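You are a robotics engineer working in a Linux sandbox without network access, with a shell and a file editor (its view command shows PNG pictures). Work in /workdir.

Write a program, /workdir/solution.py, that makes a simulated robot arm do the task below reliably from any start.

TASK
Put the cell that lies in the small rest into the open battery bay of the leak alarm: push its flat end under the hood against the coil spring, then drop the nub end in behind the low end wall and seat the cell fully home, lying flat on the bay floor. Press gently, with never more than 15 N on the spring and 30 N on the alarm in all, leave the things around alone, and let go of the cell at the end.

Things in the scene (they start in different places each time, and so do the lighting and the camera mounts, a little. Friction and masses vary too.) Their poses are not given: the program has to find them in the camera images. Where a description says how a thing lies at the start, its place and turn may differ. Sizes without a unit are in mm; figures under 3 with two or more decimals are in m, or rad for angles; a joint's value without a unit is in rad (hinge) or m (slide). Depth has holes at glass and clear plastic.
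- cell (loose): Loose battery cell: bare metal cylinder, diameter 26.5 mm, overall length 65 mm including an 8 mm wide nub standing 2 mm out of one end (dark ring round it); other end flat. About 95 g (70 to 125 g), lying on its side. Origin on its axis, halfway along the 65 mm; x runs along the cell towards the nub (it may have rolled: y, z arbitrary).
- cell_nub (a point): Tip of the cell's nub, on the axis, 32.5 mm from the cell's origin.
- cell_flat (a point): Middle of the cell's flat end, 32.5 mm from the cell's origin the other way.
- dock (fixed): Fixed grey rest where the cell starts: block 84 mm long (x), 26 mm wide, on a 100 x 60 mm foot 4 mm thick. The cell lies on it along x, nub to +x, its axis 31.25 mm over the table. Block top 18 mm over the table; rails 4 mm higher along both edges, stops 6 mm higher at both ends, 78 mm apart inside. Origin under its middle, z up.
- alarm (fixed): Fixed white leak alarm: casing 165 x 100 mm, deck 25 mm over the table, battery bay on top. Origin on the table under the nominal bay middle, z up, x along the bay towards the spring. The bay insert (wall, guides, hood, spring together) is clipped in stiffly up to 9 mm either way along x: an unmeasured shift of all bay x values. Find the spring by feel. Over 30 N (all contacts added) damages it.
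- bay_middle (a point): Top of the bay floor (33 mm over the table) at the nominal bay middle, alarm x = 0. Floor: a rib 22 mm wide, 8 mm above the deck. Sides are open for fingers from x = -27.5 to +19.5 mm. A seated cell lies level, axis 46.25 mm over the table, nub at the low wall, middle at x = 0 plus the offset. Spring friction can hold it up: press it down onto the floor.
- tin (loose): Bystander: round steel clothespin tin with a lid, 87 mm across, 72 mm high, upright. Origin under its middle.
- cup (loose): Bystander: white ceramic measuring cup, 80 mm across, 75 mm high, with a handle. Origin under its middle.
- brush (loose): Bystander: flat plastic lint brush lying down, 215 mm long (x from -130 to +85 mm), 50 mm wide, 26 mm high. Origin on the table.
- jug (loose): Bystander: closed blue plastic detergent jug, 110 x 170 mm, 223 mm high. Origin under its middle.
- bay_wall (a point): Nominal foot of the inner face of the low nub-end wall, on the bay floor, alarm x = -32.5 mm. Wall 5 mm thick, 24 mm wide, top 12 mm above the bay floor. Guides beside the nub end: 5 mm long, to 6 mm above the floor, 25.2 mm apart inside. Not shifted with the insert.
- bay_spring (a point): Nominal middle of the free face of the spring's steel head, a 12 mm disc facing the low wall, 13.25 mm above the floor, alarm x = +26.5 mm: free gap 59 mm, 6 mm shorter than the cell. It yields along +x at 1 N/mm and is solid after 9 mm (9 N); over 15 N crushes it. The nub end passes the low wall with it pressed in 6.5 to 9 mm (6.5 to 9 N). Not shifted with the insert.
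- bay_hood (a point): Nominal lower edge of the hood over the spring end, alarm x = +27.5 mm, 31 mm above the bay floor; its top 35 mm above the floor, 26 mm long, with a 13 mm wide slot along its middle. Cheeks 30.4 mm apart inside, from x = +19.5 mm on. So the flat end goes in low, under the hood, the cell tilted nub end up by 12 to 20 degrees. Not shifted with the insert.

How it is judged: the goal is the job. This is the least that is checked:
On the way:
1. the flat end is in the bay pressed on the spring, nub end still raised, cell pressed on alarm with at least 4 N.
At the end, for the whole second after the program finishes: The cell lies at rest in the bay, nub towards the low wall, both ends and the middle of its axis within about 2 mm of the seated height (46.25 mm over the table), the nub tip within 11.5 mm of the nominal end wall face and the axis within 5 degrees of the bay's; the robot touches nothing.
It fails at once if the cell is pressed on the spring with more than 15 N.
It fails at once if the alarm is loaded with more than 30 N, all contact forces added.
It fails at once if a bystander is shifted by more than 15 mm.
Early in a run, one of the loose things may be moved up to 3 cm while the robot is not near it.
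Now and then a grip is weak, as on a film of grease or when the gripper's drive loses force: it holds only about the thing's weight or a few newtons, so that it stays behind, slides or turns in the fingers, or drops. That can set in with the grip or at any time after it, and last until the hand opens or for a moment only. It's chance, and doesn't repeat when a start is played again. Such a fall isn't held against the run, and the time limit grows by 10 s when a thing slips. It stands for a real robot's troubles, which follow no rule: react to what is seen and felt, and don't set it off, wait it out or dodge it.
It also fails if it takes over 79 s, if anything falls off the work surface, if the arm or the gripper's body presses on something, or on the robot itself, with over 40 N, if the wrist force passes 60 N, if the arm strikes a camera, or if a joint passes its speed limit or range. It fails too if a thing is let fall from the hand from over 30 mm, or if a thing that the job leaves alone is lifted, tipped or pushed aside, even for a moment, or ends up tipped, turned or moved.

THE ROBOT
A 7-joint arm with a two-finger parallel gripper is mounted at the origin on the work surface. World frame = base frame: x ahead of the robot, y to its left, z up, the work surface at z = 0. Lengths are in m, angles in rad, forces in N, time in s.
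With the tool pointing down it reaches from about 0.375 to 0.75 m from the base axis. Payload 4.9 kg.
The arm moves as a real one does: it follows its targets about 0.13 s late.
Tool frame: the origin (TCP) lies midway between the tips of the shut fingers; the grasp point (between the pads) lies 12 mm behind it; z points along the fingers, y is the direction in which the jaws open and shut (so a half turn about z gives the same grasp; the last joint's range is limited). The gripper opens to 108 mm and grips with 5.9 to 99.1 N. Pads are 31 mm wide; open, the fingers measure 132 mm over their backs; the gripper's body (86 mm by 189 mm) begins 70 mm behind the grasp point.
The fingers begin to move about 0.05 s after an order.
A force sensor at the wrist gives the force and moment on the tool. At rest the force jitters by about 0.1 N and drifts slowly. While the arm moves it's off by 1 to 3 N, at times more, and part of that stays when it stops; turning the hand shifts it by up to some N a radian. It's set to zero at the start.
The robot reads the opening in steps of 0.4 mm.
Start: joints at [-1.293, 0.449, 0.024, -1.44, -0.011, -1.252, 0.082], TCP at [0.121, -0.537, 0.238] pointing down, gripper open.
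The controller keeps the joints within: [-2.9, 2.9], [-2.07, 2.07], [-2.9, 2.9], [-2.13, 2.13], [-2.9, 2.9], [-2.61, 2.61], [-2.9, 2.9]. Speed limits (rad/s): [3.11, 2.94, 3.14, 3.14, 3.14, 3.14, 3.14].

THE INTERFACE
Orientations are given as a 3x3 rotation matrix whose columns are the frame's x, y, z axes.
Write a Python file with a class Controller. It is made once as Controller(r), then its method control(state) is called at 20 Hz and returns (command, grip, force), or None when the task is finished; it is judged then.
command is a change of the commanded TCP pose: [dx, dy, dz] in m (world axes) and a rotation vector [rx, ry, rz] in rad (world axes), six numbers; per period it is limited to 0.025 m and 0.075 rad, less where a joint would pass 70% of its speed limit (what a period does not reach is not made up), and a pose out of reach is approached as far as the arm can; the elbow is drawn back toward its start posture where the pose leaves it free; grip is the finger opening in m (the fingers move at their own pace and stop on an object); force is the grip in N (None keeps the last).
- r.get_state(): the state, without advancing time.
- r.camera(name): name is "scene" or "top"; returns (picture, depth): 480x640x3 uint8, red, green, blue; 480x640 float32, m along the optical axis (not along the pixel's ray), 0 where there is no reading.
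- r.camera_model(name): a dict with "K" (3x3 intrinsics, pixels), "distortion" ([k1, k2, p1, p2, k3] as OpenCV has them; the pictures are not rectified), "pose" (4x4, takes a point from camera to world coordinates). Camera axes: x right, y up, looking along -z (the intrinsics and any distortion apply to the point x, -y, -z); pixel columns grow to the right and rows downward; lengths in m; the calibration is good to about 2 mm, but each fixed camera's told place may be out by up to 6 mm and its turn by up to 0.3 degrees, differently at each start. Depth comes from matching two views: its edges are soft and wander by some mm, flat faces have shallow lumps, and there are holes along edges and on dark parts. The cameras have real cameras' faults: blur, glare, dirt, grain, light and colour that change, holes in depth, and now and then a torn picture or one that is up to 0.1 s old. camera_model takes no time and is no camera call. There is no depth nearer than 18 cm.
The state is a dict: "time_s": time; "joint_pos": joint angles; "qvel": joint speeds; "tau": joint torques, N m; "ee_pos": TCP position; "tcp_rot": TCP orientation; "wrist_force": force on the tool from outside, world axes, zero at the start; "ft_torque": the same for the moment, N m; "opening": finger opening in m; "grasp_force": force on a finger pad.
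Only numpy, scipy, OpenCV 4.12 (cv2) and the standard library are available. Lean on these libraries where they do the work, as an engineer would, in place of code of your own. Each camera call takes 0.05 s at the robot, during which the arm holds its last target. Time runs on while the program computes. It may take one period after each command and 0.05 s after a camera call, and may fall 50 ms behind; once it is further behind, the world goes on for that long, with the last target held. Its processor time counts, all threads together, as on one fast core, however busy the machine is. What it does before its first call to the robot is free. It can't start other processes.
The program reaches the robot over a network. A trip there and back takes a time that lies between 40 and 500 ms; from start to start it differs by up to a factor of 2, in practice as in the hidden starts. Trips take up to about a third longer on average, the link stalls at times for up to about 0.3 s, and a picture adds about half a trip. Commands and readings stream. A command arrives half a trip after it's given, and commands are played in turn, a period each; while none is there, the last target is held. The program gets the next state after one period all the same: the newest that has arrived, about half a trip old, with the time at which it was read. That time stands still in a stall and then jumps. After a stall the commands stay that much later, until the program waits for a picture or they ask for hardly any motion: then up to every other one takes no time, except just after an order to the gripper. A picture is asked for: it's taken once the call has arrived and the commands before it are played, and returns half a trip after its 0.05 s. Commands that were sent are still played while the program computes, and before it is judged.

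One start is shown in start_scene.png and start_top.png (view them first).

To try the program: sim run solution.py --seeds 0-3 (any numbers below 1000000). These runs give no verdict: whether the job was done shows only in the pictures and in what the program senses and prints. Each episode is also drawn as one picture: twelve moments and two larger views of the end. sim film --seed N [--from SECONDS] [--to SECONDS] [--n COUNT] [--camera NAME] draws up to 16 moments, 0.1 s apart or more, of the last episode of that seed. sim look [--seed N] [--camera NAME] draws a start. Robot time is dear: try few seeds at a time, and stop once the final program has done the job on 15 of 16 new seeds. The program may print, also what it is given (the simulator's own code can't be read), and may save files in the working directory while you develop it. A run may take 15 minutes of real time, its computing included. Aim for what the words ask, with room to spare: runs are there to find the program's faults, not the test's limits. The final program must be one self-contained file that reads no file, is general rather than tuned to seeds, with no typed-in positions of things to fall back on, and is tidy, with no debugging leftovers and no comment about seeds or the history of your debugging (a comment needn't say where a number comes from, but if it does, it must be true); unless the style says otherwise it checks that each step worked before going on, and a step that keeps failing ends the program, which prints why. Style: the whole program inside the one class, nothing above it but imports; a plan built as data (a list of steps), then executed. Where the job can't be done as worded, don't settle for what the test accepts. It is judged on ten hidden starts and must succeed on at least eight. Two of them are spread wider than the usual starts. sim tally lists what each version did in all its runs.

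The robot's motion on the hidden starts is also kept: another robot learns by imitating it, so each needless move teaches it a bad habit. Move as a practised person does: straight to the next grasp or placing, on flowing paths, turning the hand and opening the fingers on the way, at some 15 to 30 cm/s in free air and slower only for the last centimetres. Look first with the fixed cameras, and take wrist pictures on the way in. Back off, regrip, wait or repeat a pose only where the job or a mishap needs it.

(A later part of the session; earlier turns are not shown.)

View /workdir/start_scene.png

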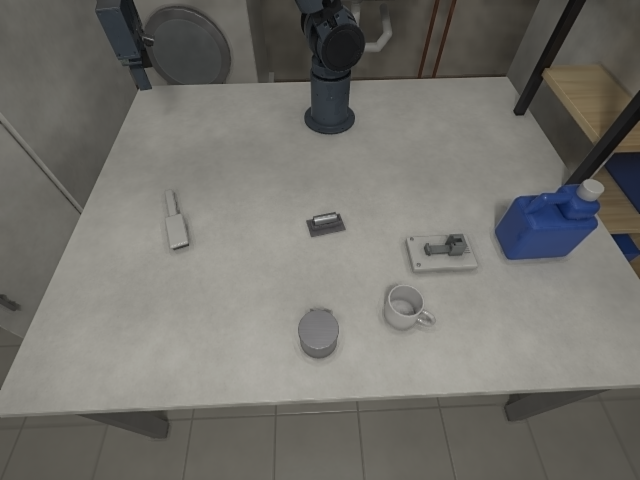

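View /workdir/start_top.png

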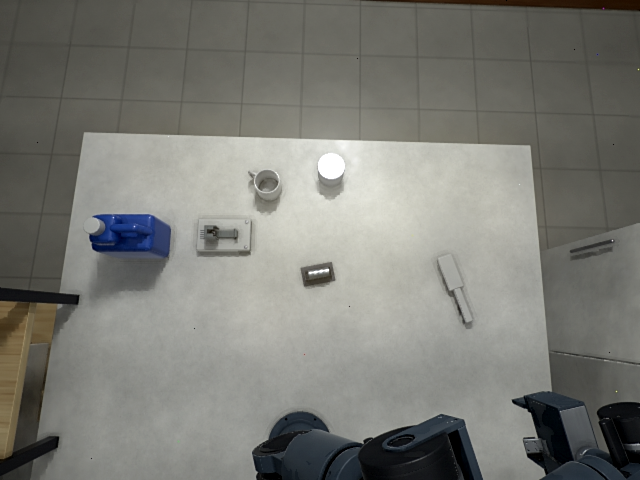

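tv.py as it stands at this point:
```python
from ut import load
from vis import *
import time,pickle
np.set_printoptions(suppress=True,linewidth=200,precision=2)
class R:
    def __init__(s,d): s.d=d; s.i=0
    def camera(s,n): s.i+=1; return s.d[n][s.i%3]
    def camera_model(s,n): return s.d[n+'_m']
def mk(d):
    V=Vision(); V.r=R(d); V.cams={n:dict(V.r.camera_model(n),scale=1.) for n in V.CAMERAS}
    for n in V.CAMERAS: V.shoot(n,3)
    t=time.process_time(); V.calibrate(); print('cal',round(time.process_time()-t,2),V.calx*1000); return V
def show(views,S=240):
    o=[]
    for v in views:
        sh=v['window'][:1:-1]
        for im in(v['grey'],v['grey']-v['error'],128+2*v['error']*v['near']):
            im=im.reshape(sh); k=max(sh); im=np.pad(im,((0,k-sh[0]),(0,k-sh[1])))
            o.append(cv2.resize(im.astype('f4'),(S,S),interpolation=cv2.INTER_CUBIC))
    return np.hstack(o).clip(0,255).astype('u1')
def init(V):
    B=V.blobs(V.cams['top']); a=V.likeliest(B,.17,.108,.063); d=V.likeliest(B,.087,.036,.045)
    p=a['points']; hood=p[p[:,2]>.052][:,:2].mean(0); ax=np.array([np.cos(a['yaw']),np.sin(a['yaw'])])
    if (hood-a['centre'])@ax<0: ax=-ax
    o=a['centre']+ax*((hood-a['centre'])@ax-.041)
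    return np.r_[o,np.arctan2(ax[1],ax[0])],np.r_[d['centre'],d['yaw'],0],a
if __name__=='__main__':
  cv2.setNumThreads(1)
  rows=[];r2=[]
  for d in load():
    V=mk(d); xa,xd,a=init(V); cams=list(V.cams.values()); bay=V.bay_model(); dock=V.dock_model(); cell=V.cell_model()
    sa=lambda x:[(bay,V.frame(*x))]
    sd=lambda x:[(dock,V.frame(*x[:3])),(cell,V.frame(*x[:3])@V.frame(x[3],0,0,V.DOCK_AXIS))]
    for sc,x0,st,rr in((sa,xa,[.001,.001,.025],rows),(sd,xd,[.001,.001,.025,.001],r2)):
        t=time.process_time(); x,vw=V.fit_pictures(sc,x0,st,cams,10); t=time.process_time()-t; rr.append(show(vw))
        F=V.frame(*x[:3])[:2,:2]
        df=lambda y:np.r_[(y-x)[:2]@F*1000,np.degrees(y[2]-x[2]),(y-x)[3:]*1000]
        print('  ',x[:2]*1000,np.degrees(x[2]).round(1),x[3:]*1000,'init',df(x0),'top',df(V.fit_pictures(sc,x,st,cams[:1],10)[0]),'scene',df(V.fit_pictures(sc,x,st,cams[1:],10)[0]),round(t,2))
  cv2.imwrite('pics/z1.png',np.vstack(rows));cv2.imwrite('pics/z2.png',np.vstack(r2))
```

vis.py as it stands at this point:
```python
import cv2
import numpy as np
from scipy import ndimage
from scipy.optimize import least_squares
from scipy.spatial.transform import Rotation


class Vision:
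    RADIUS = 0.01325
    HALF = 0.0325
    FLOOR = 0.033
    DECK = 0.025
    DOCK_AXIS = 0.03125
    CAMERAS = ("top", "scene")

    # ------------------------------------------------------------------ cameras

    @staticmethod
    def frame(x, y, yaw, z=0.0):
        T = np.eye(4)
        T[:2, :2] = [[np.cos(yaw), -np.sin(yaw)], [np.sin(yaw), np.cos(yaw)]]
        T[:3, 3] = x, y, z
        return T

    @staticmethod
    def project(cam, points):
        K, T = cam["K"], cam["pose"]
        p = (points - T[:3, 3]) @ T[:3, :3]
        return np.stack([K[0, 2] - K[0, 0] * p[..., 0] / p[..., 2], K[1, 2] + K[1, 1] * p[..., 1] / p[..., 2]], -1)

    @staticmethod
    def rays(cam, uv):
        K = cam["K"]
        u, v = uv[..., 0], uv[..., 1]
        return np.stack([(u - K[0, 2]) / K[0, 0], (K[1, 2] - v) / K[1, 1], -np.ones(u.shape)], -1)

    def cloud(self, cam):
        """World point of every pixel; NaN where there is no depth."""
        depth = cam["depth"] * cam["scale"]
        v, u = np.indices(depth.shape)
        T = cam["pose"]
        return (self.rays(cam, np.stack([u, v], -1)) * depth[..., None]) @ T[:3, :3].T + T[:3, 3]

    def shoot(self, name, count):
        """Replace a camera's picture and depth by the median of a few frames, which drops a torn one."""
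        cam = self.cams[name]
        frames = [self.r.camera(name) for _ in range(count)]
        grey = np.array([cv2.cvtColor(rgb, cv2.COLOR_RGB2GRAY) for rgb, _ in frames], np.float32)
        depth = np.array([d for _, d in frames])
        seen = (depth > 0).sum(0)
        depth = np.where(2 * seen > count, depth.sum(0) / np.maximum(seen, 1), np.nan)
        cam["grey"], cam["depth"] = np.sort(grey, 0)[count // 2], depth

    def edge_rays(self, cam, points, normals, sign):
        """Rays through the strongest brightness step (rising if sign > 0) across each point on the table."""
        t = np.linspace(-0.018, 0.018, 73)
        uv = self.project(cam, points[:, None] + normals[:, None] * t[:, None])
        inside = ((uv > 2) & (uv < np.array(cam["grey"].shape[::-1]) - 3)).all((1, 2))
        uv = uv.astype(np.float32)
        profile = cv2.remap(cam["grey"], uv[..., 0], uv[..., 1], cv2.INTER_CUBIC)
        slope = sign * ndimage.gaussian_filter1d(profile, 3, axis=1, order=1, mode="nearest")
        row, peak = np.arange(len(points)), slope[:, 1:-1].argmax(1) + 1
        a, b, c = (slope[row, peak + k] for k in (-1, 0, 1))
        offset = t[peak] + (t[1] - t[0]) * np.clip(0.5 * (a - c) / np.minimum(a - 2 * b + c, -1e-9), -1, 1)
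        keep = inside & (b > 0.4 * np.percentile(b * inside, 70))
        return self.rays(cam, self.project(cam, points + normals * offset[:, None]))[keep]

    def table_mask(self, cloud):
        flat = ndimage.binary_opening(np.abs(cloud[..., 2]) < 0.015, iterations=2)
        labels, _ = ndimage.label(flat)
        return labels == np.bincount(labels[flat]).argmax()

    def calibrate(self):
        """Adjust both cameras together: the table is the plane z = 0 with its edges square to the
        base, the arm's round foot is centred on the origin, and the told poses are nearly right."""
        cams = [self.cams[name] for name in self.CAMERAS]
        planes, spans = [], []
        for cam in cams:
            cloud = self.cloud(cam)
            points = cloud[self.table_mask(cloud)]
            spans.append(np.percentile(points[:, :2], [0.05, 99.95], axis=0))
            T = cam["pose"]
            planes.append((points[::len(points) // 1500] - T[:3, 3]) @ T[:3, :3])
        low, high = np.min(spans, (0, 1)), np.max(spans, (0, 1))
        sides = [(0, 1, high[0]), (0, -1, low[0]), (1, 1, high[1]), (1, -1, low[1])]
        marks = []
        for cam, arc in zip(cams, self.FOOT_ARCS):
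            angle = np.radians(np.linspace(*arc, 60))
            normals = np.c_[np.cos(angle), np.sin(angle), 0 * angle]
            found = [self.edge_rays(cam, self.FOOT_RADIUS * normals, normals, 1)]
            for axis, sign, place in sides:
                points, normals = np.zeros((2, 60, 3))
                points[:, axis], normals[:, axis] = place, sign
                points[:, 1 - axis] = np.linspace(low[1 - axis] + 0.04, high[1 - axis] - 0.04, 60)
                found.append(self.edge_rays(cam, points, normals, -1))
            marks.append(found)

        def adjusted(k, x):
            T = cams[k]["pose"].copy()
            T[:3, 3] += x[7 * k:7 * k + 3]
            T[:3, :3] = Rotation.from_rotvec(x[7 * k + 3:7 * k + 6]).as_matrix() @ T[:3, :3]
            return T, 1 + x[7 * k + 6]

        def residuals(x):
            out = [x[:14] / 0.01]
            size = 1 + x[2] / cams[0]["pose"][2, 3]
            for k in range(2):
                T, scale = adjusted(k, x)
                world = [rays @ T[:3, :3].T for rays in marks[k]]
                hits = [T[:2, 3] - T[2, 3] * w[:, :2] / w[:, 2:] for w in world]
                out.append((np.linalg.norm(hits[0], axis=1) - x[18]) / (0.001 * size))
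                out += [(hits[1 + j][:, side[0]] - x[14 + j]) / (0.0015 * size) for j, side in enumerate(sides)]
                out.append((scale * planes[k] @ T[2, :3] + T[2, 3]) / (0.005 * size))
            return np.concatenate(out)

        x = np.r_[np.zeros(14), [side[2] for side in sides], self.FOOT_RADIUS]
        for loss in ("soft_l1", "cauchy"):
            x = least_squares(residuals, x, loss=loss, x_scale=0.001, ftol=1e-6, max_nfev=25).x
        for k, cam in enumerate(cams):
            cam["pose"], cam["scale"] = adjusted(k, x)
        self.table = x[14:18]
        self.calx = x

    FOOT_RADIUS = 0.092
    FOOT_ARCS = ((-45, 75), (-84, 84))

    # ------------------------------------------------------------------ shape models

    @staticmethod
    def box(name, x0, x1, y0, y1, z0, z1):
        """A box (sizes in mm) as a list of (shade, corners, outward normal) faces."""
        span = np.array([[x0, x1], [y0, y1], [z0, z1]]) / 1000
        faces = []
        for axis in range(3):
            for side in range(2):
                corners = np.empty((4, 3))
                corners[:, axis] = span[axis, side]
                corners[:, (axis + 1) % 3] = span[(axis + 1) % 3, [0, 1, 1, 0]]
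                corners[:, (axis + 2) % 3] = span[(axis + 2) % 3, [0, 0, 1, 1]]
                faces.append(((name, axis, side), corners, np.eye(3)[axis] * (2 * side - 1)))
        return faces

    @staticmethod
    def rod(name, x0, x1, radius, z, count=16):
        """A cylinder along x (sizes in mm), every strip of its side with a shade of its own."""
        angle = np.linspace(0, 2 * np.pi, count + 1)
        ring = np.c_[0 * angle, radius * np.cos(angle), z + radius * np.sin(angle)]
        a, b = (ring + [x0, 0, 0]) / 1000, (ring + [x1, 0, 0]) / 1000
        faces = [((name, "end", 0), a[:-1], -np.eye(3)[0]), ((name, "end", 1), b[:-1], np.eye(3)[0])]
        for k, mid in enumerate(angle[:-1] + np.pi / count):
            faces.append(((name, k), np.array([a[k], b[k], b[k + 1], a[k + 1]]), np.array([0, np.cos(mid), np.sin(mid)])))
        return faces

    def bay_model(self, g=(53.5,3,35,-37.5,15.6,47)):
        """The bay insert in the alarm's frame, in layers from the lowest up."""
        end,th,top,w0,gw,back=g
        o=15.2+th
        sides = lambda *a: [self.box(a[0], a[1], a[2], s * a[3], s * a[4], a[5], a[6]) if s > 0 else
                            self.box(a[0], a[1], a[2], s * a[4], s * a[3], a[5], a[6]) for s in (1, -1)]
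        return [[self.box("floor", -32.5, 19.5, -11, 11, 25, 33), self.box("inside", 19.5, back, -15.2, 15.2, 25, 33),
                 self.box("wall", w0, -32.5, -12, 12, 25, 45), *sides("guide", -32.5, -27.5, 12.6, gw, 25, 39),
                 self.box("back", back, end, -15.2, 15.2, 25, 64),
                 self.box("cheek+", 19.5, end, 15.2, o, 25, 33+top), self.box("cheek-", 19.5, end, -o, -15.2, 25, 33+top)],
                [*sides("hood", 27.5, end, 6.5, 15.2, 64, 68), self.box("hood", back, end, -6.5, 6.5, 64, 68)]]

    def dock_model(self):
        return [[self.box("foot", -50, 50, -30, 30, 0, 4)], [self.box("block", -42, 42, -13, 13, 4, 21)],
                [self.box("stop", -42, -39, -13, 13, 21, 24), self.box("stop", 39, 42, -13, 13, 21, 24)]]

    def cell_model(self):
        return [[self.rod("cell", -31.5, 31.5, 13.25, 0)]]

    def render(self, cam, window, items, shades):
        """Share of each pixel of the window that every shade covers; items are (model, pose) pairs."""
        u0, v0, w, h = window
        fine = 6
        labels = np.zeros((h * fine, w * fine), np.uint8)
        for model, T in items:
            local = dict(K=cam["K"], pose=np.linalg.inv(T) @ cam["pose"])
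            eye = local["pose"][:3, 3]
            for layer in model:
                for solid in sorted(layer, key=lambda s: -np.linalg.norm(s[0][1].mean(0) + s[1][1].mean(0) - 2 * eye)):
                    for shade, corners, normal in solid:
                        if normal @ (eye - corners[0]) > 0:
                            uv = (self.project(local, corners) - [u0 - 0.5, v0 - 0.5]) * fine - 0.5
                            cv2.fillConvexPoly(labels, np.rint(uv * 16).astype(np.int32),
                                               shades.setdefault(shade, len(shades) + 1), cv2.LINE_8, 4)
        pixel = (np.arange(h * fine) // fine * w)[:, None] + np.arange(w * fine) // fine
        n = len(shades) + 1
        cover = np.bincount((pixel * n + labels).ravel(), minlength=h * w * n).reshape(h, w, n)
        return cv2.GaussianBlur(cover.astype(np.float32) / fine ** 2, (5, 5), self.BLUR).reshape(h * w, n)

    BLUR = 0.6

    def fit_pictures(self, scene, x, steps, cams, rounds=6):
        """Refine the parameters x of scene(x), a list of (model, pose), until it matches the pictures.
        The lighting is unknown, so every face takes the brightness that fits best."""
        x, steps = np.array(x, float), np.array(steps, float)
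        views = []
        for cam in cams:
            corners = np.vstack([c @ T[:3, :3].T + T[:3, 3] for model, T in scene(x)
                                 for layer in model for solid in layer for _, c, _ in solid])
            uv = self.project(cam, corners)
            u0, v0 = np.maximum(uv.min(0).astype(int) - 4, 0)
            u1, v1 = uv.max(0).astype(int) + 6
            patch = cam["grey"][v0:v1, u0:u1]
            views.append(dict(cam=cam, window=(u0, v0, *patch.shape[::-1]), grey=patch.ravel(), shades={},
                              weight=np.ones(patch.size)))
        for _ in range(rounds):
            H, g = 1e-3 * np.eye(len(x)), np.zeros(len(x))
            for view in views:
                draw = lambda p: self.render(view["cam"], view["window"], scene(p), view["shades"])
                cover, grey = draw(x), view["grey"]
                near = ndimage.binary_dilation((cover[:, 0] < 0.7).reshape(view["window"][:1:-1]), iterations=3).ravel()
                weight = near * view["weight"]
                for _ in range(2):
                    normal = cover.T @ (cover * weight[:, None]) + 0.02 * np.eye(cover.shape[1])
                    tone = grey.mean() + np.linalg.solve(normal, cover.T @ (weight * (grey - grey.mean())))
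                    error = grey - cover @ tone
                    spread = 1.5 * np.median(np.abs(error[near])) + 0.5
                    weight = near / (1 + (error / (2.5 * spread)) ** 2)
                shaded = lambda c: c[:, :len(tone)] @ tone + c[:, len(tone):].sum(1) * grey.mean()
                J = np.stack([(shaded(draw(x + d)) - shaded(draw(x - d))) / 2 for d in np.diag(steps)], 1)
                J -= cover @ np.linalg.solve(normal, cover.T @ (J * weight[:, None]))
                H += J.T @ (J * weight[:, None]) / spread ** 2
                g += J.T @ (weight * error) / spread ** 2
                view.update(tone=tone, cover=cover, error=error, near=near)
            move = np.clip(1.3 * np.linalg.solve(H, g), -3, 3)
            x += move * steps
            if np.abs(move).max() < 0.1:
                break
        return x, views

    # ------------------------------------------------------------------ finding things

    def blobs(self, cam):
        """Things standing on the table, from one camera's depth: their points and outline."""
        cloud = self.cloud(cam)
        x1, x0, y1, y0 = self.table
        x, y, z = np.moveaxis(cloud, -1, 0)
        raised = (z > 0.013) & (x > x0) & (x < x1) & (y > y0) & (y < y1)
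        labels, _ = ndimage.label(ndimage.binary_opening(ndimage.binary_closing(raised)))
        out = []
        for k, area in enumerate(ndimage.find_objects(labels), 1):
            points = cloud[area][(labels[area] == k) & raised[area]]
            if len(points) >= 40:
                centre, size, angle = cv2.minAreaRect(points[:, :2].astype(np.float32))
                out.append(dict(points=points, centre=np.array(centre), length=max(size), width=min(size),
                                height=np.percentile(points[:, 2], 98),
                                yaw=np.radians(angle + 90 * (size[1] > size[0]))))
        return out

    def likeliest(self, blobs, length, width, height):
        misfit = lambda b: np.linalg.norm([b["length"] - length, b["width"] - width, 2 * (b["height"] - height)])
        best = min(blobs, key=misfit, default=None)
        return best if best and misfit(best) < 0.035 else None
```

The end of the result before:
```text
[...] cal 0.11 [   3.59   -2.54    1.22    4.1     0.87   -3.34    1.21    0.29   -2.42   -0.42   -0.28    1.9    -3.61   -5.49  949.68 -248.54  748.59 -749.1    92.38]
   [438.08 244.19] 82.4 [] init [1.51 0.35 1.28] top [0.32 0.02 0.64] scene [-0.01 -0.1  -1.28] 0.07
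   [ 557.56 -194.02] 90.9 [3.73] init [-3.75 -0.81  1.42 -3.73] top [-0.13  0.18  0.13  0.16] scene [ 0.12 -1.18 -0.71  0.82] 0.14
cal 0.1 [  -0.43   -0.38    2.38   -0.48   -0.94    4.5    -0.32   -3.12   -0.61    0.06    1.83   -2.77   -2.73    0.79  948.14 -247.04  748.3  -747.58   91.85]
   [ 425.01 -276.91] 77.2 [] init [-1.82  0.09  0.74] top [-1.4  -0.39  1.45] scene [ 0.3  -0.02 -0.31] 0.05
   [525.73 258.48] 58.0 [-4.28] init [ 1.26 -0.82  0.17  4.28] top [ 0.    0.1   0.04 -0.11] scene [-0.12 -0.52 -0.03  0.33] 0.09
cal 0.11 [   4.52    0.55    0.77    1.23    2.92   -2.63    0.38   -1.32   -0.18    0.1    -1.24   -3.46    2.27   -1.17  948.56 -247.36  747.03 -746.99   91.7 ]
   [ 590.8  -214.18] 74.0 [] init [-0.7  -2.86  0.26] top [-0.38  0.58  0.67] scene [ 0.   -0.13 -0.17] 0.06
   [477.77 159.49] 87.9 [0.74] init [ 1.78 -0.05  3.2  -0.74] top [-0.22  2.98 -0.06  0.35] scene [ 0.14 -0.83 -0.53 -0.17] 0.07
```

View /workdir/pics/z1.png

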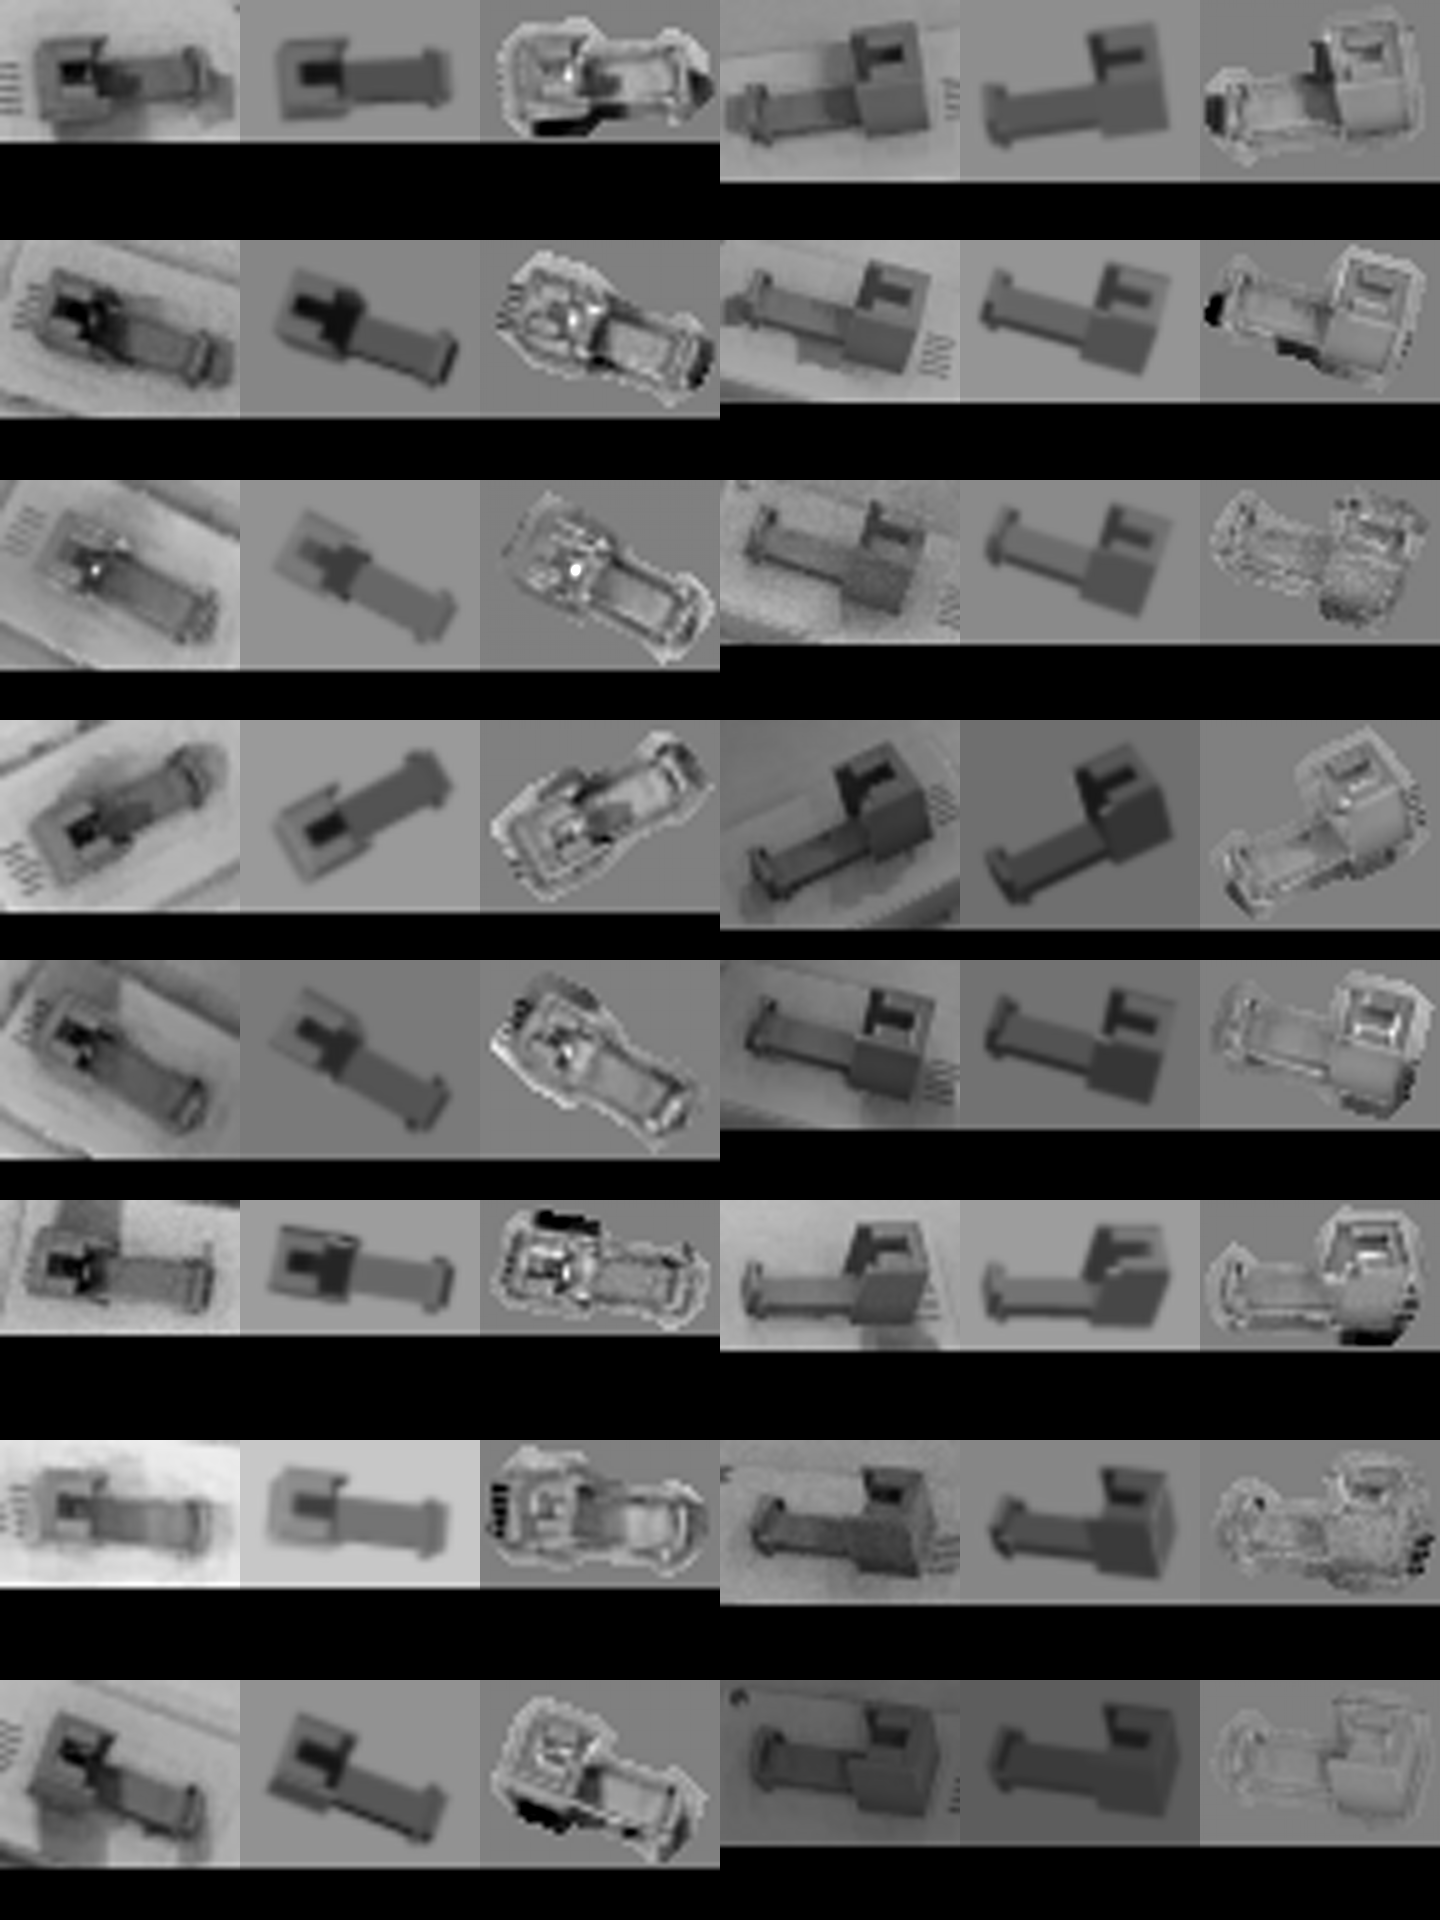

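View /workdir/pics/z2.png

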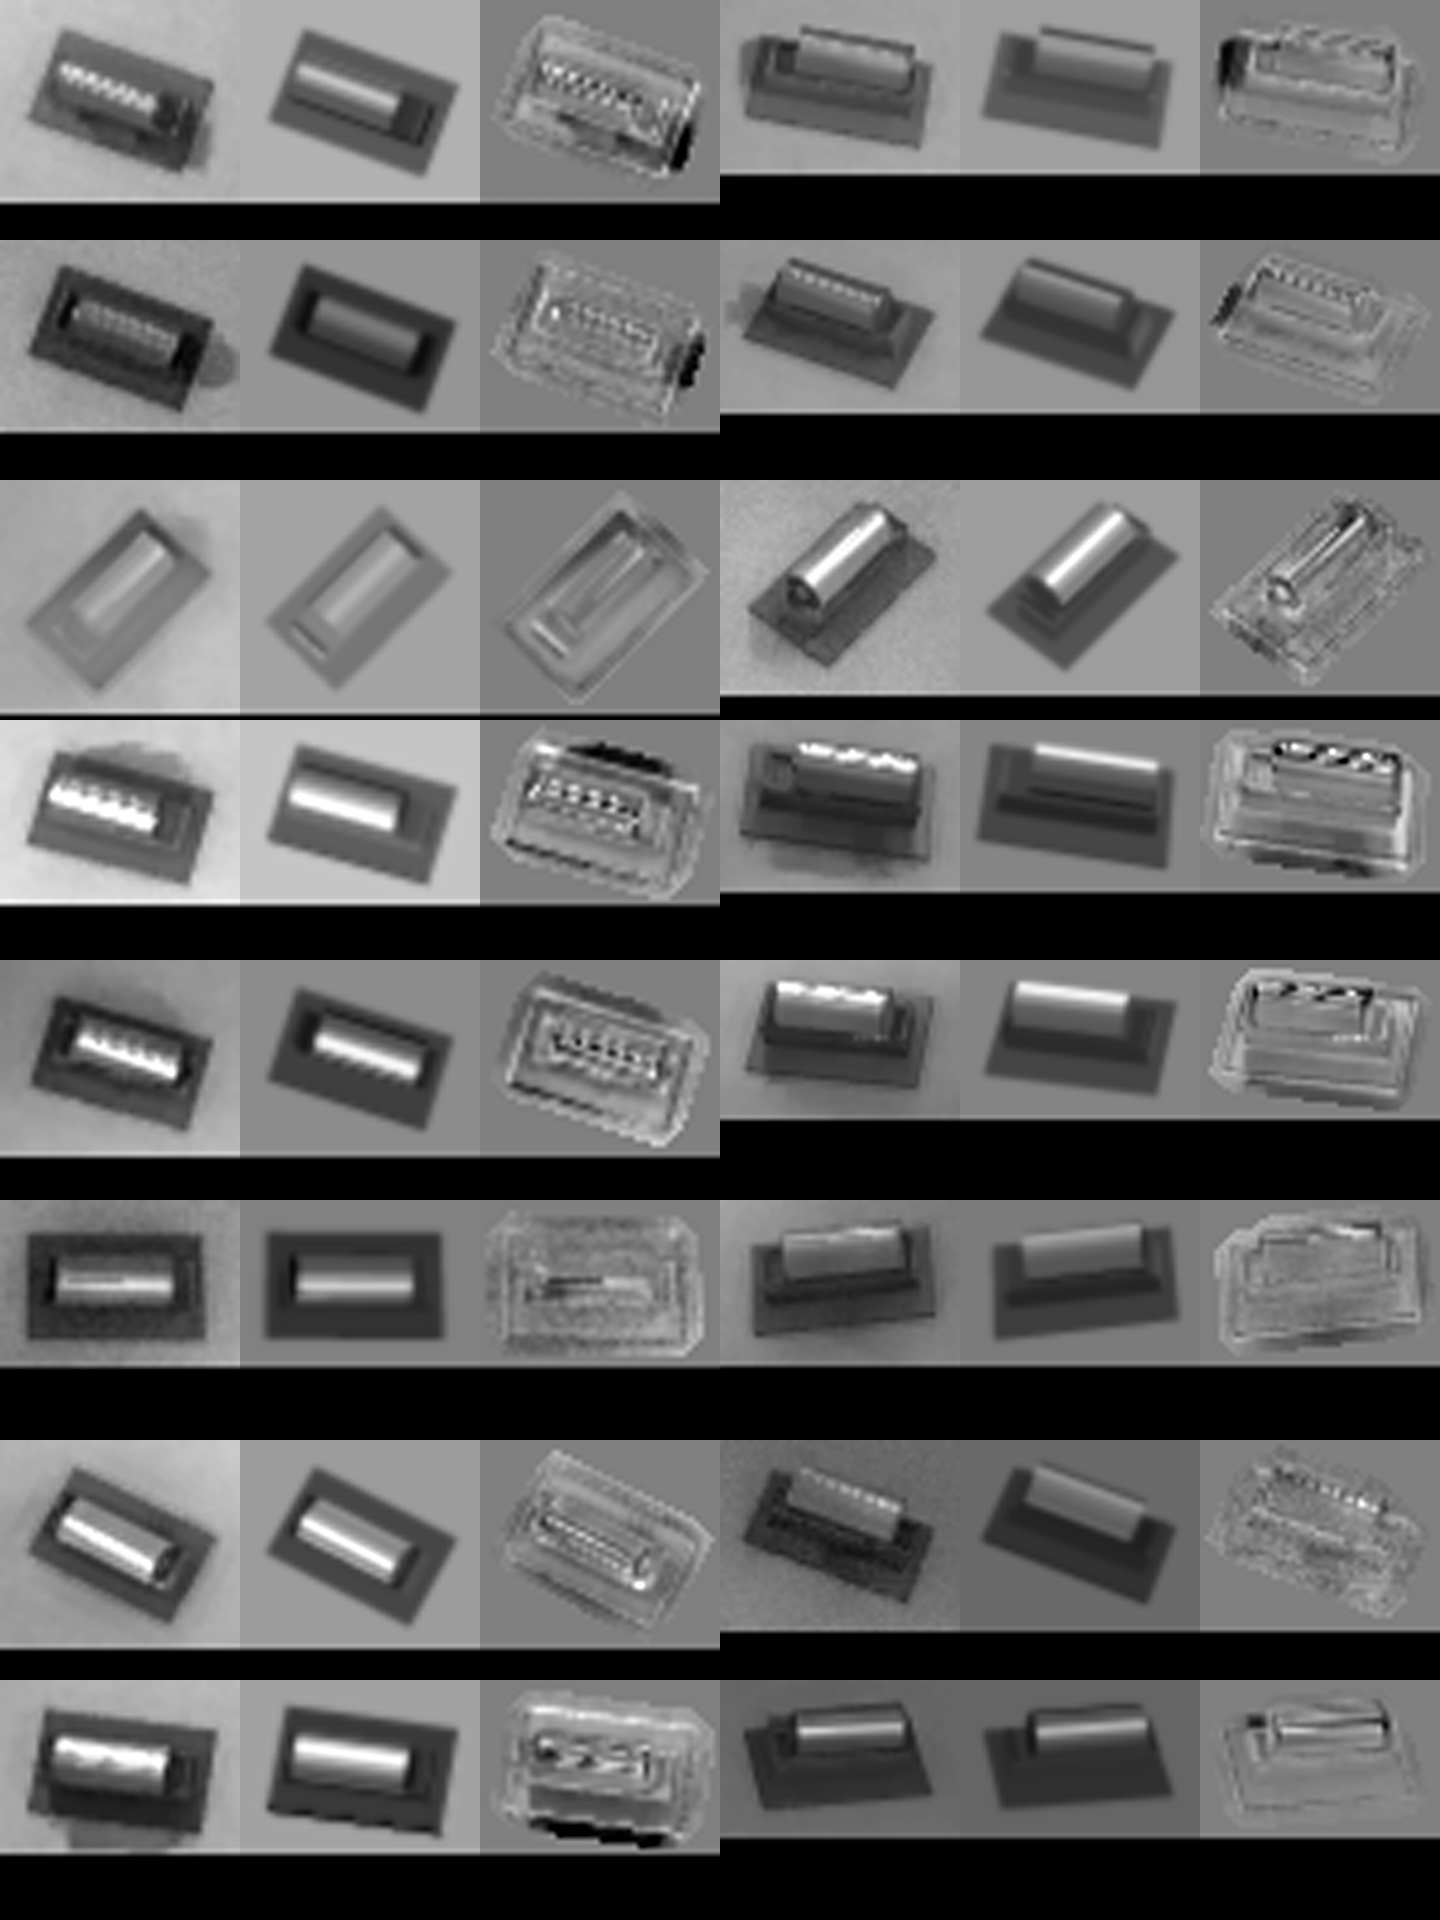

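```bash
cd /workdir; sim look --seed 1; sim look --seed 1 --camera foo; sim film --seed 1 --n 1; ls -la pics
cat > nub.py <<'E'
from tv import *
rows=[]
for d in load():
    V=mk(d); xa,xd,a=init(V); cams=list(V.cams.values()); dock=V.dock_model(); cell=V.cell_model()
    sd=lambda x:[(dock,V.frame(*x[:3])),(cell,V.frame(*x[:3])@V.frame(x[3],0,0,V.DOCK_AXIS))]
    x,vw=V.fit_pictures(sd,xd,[.001,.001,.025,.001],cams,10); T=sd(x)[1][1]; row=[]
    for n in V.CAMERAS:
        cam=V.cams[n]; im=np.mean([f[0] for f in d[n]],0)[...,::-1].astype('f4')
        e=cam['pose'][:3,3]-T[:3,3]; e/=np.linalg.norm(e); s=e@T[:3,0]; ax=T[:3,0]-s*e; ax/=np.linalg.norm(ax); up=np.cross(e,ax)
        X,Y=np.meshgrid(np.arange(-.05,.05,.00014),np.arange(.016,-.016,-.00014))
        uv=V.project(cam,T[:3,3]+X[...,None]*ax+Y[...,None]*up).astype('f4')
        o=cv2.remap(im,uv[...,0],uv[...,1],cv2.INTER_LANCZOS4); o=(o*110/np.median(o)).clip(0,255).astype('u1')
        cv2.putText(o,'%.2f'%s,(300,20),0,.7,(0,255,255),2); row.append(o)
    rows.append(np.hstack(row))
cv2.imwrite('pics/z1.png',np.vstack(rows))
E
python3 nub.py >/dev/null
```

View /workdir/pics/z1.png

```text
picture: /workdir/pics/look_1.png
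picture: /workdir/pics/part_0_1.png
total 9616
drwxr-xr-x 2 agent agent    4096 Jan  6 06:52 .
drwxr-xr-x 4 agent agent    4096 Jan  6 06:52 ..
-rw-r--r-- 1 agent agent 3129803 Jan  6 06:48 all_scene.png
-rw-r--r-- 1 agent agent 3258184 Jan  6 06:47 all_top.png
-rw-r--r-- 1 agent agent  270400 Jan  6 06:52 look_1.png
-rw-r--r-- 1 agent agent  419405 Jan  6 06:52 part_0_1.png
-rw-r--r-- 1 agent agent 1530646 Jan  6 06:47 z.png
-rw-r--r-- 1 agent agent  571092 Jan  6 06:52 z1.png
-rw-r--r-- 1 agent agent  641484 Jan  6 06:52 z2.png
refused: cameras: scene, top
```

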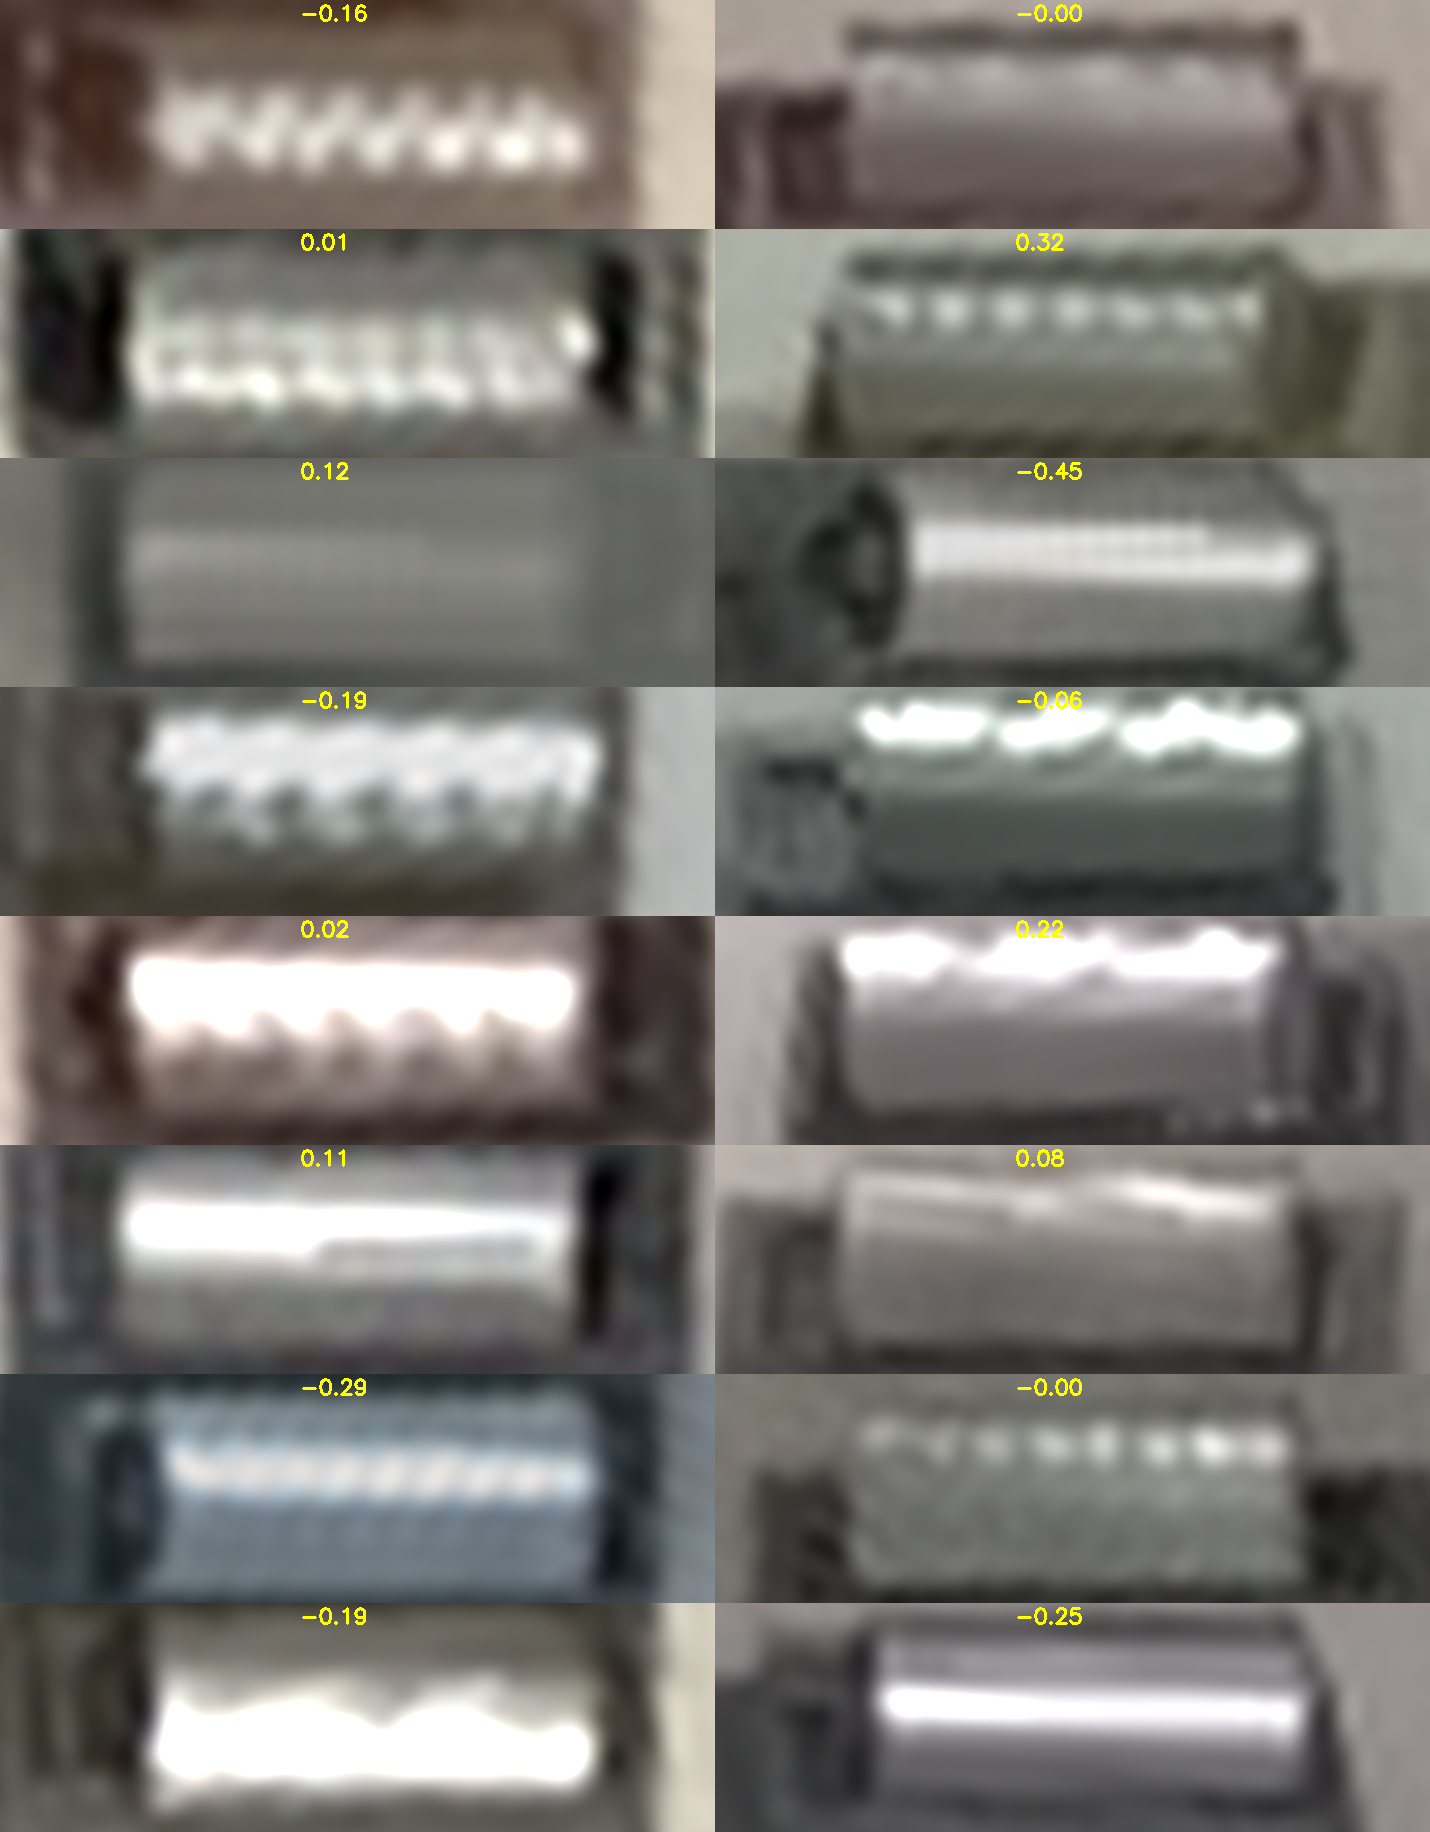

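```bash
cd /workdir; python3 - <<'E'
s=open('vis.py').read()
s=s.replace("return cv2.GaussianBlur(cover.astype(np.float32) / fine ** 2, (5, 5), self.BLUR).reshape(h * w, n)","return cv2.GaussianBlur(cover.astype(np.float32) / fine ** 2, (5, 5), self.BLUR)")
a=s.index("    def fit_pictures"); b=s.index("    # ------------------------------------------------------------------ finding")
s=s[:a]+'''    HP=0.9
    HS=1.5
    def sharp(self, image):
        """Take out slow changes of brightness, such as soft shadows."""
        return (image - self.HP * cv2.GaussianBlur(image, (0, 0), self.HS)).reshape(image.shape[0] * image.shape[1], -1)

    def fit_pictures(self, scene, x, steps, cams, rounds=10):
        """Refine the parameters x of scene(x), a list of (model, pose), until it matches the pictures.
        The lighting is unknown, so every face takes the brightness that fits best."""
        x, steps = np.array(x, float), np.array(steps, float)
        views = []
        for cam in cams:
            corners = np.vstack([c @ T[:3, :3].T + T[:3, 3] for model, T in scene(x)
                                 for layer in model for solid in layer for _, c, _ in solid])
            uv = self.project(cam, corners)
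            u0, v0 = np.maximum(uv.min(0).astype(int) - 5, 0)
            u1, v1 = uv.max(0).astype(int) + 7
            patch = cam["grey"][v0:v1, u0:u1]
            views.append(dict(cam=cam, window=(u0, v0, *patch.shape[::-1]), grey=self.sharp(patch - patch.mean())[:, 0], shades={}))
        for _ in range(rounds):
            H, g = 1e-3 * np.eye(len(x)), np.zeros(len(x))
            for view in views:
                draw = lambda p: self.render(view["cam"], view["window"], scene(p), view["shades"])
                cover, grey = draw(x), view["grey"]
                weight = near = ndimage.binary_dilation(cover[..., 0] < 0.7, iterations=2).ravel()
                cover = self.sharp(cover)
                for _ in range(3):
                    normal = cover.T @ (cover * weight[:, None]) + 0.005 * np.eye(cover.shape[1])
                    tone = np.linalg.solve(normal, cover.T @ (weight * grey))
                    error = grey - cover @ tone
                    spread = 1.5 * np.median(np.abs(error[near])) + 0.3
                    weight = near / (1 + (error / (2.5 * spread)) ** 2)
                shaded = lambda p: self.sharp(draw(p)[..., :len(tone)] @ tone)[:, 0]
                J = np.stack([(shaded(x + d) - shaded(x - d)) / 2 for d in np.diag(steps)], 1)
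                J -= cover @ np.linalg.solve(normal, cover.T @ (J * weight[:, None]))
                H += J.T @ (J * weight[:, None]) / spread ** 2
                g += J.T @ (weight * error) / spread ** 2
                view.update(tone=tone, cover=cover, error=error, near=near)
            move = np.clip(1.3 * np.linalg.solve(H, g), -3, 3)
            x += move * steps
            if np.abs(move).max() < 0.05:
                break
        return x, views

'''+s[b:]
open('vis.py','w').write(s)
E
cat > geo.py <<'E'
from tv import *
cv2.setNumThreads(1)
Vs=[mk(d) for d in load()]
G=[];rows=[]
for V in Vs:
    xa,xd,a=init(V); cams=list(V.cams.values()); bay=V.bay_model()
    x,_=V.fit_pictures(lambda x:[(bay,V.frame(*x))],xa,[.001,.001,.025],cams)
    x,vw=V.fit_pictures(lambda x:[(V.bay_model(x[3:]),V.frame(*x[:3]))],np.r_[x,53.5,3,35,-37.5,15.6,47],[.001,.001,.025]+[1]*6,cams,15)
    G.append(x[3:]);print(x[3:])
print(np.median(G,0))
for hp,hs,bl in((0,1.5,.6),(.9,1.5,.6),(.9,1.5,.4),(.95,1,.5),(.8,2,.5)):
  E=[];E2=[]
  for V in Vs:
    V.HP=hp;V.HS=hs;V.BLUR=bl
    xa,xd,a=init(V); cams=list(V.cams.values()); bay=V.bay_model(np.median(G,0));dock=V.dock_model(); cell=V.cell_model()
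    sa=lambda x:[(bay,V.frame(*x))]
    sd=lambda x:[(dock,V.frame(*x[:3])),(cell,V.frame(*x[:3])@V.frame(x[3],0,0,V.DOCK_AXIS))]
    for sc,x0,st,ee in((sa,xa,[.001,.001,.025],E),(sd,xd,[.001,.001,.025,.001],E2)):
        x,vw=V.fit_pictures(sc,x0,st,cams); F=V.frame(*x[:3])[:2,:2]
        d=V.fit_pictures(sc,x,st,cams[:1])[0]-V.fit_pictures(sc,x,st,cams[1:])[0]
        ee.append(np.r_[d[:2]@F*1000,np.degrees(d[2]),d[3:]*1000])
  print(hp,hs,bl,np.mean(E,0),np.std(E,0),np.mean(E2,0),np.std(E2,0))
E
OMP_NUM_THREADS=1 OPENBLAS_NUM_THREADS=1 python3 geo.py | grep -v ^cal
```

```text
[ 52.32   4.04  33.89 -39.89  15.12  45.59]
[ 52.79   3.67  34.64 -39.97  15.    45.57]
[ 52.63   5.18  35.21 -39.02  15.7   46.69]
[ 53.24   3.68  34.46 -37.97  14.75  45.69]
[ 53.27   3.1   34.18 -37.83  15.5   45.11]
[ 54.26   3.68  35.63 -37.25  14.8   45.77]
[ 52.83   3.7   33.77 -38.37  15.    45.12]
[ 53.34   4.21  34.36 -38.76  14.92  45.55]
[ 53.03   3.69  34.41 -38.57  15.    45.58]
0 1.5 0.6 [-0.31 -0.17  0.6 ] [0.83 0.75 0.82] [-0.23  0.94  0.51  0.24] [0.54 1.26 0.42 1.07]
0.9 1.5 0.6 [-0.04 -0.57 -0.01] [0.65 0.18 0.78] [-0.09  0.96  0.49 -0.1 ] [0.37 1.   0.28 0.88]
0.9 1.5 0.4 [ 0.05 -0.72 -0.01] [0.56 0.14 0.61] [-0.09  0.88  0.37  0.07] [0.43 1.11 0.28 0.94]
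0.95 1 0.5 [ 0.08 -0.8   0.03] [0.62 0.17 0.71] [-0.19  0.9   0.36  0.23] [0.49 1.16 0.32 1.  ]
0.8 2 0.5 [-0.06 -0.57  0.23] [0.59 0.25 0.55] [-0.16  1.03  0.43  0.16] [0.31 0.95 0.36 0.86]
```

```bash
cd /workdir; sed -i 's/g=(53.5,3,35,-37.5,15.6,47)/g=(53.3,3.8,34.6,-37.8,15.2,45.5)/; s/BLUR = 0.6/BLUR = 0.5/' vis.py
cat > proto_body.py <<'E'

import pickle,time
class Controller(Vision):
    def __init__(s,r):
        s.r=r; s.log=[]; s.tag=''; s.d={}
        s.cams={n:dict(r.camera_model(n),scale=1.) for n in s.CAMERAS}
        s.d['cams0']={n:dict(c) for n,c in s.cams.items()}
        for n in s.CAMERAS: s.shoot(n,3)
        s.d['shots']={n:dict(c) for n,c in s.cams.items()}
        s.calibrate()
        B=s.blobs(s.cams['top']); a=s.likeliest(B,.17,.108,.063); d=s.likeliest(B,.087,.036,.045)
        p=a['points']; hood=p[p[:,2]>.052][:,:2].mean(0); ax=np.array([np.cos(a['yaw']),np.sin(a['yaw'])])
        if (hood-a['centre'])@ax<0: ax=-ax
        o=a['centre']+ax*((hood-a['centre'])@ax-.041); cams=list(s.cams.values())
        bay=s.bay_model(); dock=s.dock_model(); cell=s.cell_model()
        x,_=s.fit_pictures(lambda x:[(bay,s.frame(*x))],np.r_[o,np.arctan2(ax[1],ax[0])],[.001,.001,.025],cams)
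        s.bay=s.frame(*x,s.FLOOR)
        sd=lambda x:[(dock,s.frame(*x[:3])),(cell,s.frame(*x[:3])@s.frame(x[3],0,0,s.DOCK_AXIS))]
        x,_=s.fit_pictures(sd,np.r_[d['centre'],d['yaw']%np.pi,0],[.001,.001,.025,.001],cams)
        s.cell=sd(x)[1][1]   # body centre, x to the flat end
        st=r.get_state(); s.T=np.eye(4); s.T[:3,:3]=st['tcp_rot']; s.T[:3,3]=st['ee_pos']; s.grip=.05; s.force=40
        s.gen=s.run()
    def move(s,T,dur,arc=0):
        A=s.T.copy(); rv=Rotation.from_matrix(T[:3,:3]@A[:3,:3].T).as_rotvec(); n=int(dur*20)
        for i in range(1,n+1):
            u=i/n; u=u*u*(3-2*u); X=np.eye(4); X[:3,:3]=Rotation.from_rotvec(rv*u).as_matrix()@A[:3,:3]; X[:3,3]=A[:3,3]+u*(T[:3,3]-A[:3,3]); yield X
    def wait(s,t):
        for i in range(int(t*20)): yield s.T
    def run(s):
        H=np.diag([-1,1,-1,1.]); H[:3,3]=[-.0315-.006,0,-.0075]   # tool in the flat-end frame
        G=s.cell@s.frame(.0315,0,0)@H; up=lambda z:s.frame(0,0,0,z)
        s.tag='go'; yield from s.move(up(.06)@G,3.2)
        yield from s.move(G,1); yield from s.wait(.6)
        s.tag='grip'; s.grip=0; yield from s.wait(1.2)
        s.tag='lift'; yield from s.move(up(.06)@G,.8)
        def at(x,th,c=.001,y=0):
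            X=np.eye(4); X[:3,:3]=Rotation.from_rotvec([0,th,0]).as_matrix(); X[:3,3]=x,y,c+s.RADIUS*np.cos(th); return s.bay@X@H
        th=np.radians(18)
        s.tag='carry'; yield from s.move(up(.04)@at(.014,th),2)
        s.tag='down'; yield from s.move(at(.014,th,.002),1); yield from s.wait(.7)
        s.tag='push'; F0=s.st['wrist_force']; x=.014; f=lambda:-(s.st['wrist_force']-F0)@s.bay[:3,0]
        while x<.036 and f()<(6 if x>.028 else 9):
            x+=.0003; yield at(x,th,.0012)
        s.tag='hold'; yield from s.wait(1)
        s.tag='creep'
        while x<.037 and f()<10.5:
            x+=.00006; yield at(x,th,.0012)
        s.tag='hold2'; yield from s.wait(.5)
        x1=x-.0012; s.tag='rot'
        for u in np.linspace(1,0,50):
            yield at(x1+.006*(np.tan(th)-np.tan(th*u)),th*u,.0012)
            if abs((s.st['wrist_force']-F0)[2])>10: break
        s.tag='seat'; A=s.T.copy(); z=0
        while z<.004 and (s.st['wrist_force']-F0)[2]<8:
            z+=.00008; yield up(-z)@A
        yield from s.wait(.6)
        s.tag='open'; s.grip=.045; yield from s.wait(.8)
        s.tag='away'; yield from s.move(up(.1)@s.T,1); yield from s.wait(.3)
    def control(s,st):
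        s.st=st; X=next(s.gen,None)
        if X is None:
            pickle.dump(dict(s.d,log=s.log,bay=s.bay,cell=s.cell),open('data/r_%d_%d.pkl'%(s.bay[0,3]*1000,s.bay[1,3]*1000),'wb')); print(s.bay[:2,3]); return None
        c=np.r_[X[:3,3]-s.T[:3,3],Rotation.from_matrix(X[:3,:3]@s.T[:3,:3].T).as_rotvec()]; s.T=X
        s.log.append((s.tag,st,X,s.grip)); return c,s.grip,s.force
E
cat vis.py proto_body.py > proto.py; sim run proto.py --seeds 0-1; ls data pics
```

```text
seed 0: ran (24.42 s, 0.66 s of it while the program computed)
  peaks (forces smoothed over 0.04 s; joint_speed as a share of its limit): {'wrist_N': 19.31, 'joint_speed': 0.39}
  printed:
    [0.51210335 0.15120139]
seed 1: ran (26.99 s, 0.51 s of it while the program computed)
  peaks (forces smoothed over 0.04 s; joint_speed as a share of its limit): {'wrist_N': 12.3, 'joint_speed': 0.36}
  printed:
    [ 0.50170044 -0.26590017]
seed 0 drawn, picture: /workdir/pics/film_10_0.png
seed 1 drawn, picture: /workdir/pics/film_10_1.png
2 run
data:
p_218047898.pkl
p_218049433.pkl
p_218050232.pkl
p_218050368.pkl
p_218057640.pkl
p_218060468.pkl
p_218060878.pkl
p_218062020.pkl
r_501_-265.pkl
r_512_151.pkl

pics:
all_scene.png
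all_top.png
film_10_0.png
film_10_1.png
look_1.png
part_0_1.png
z.png
z1.png
z2.png
```

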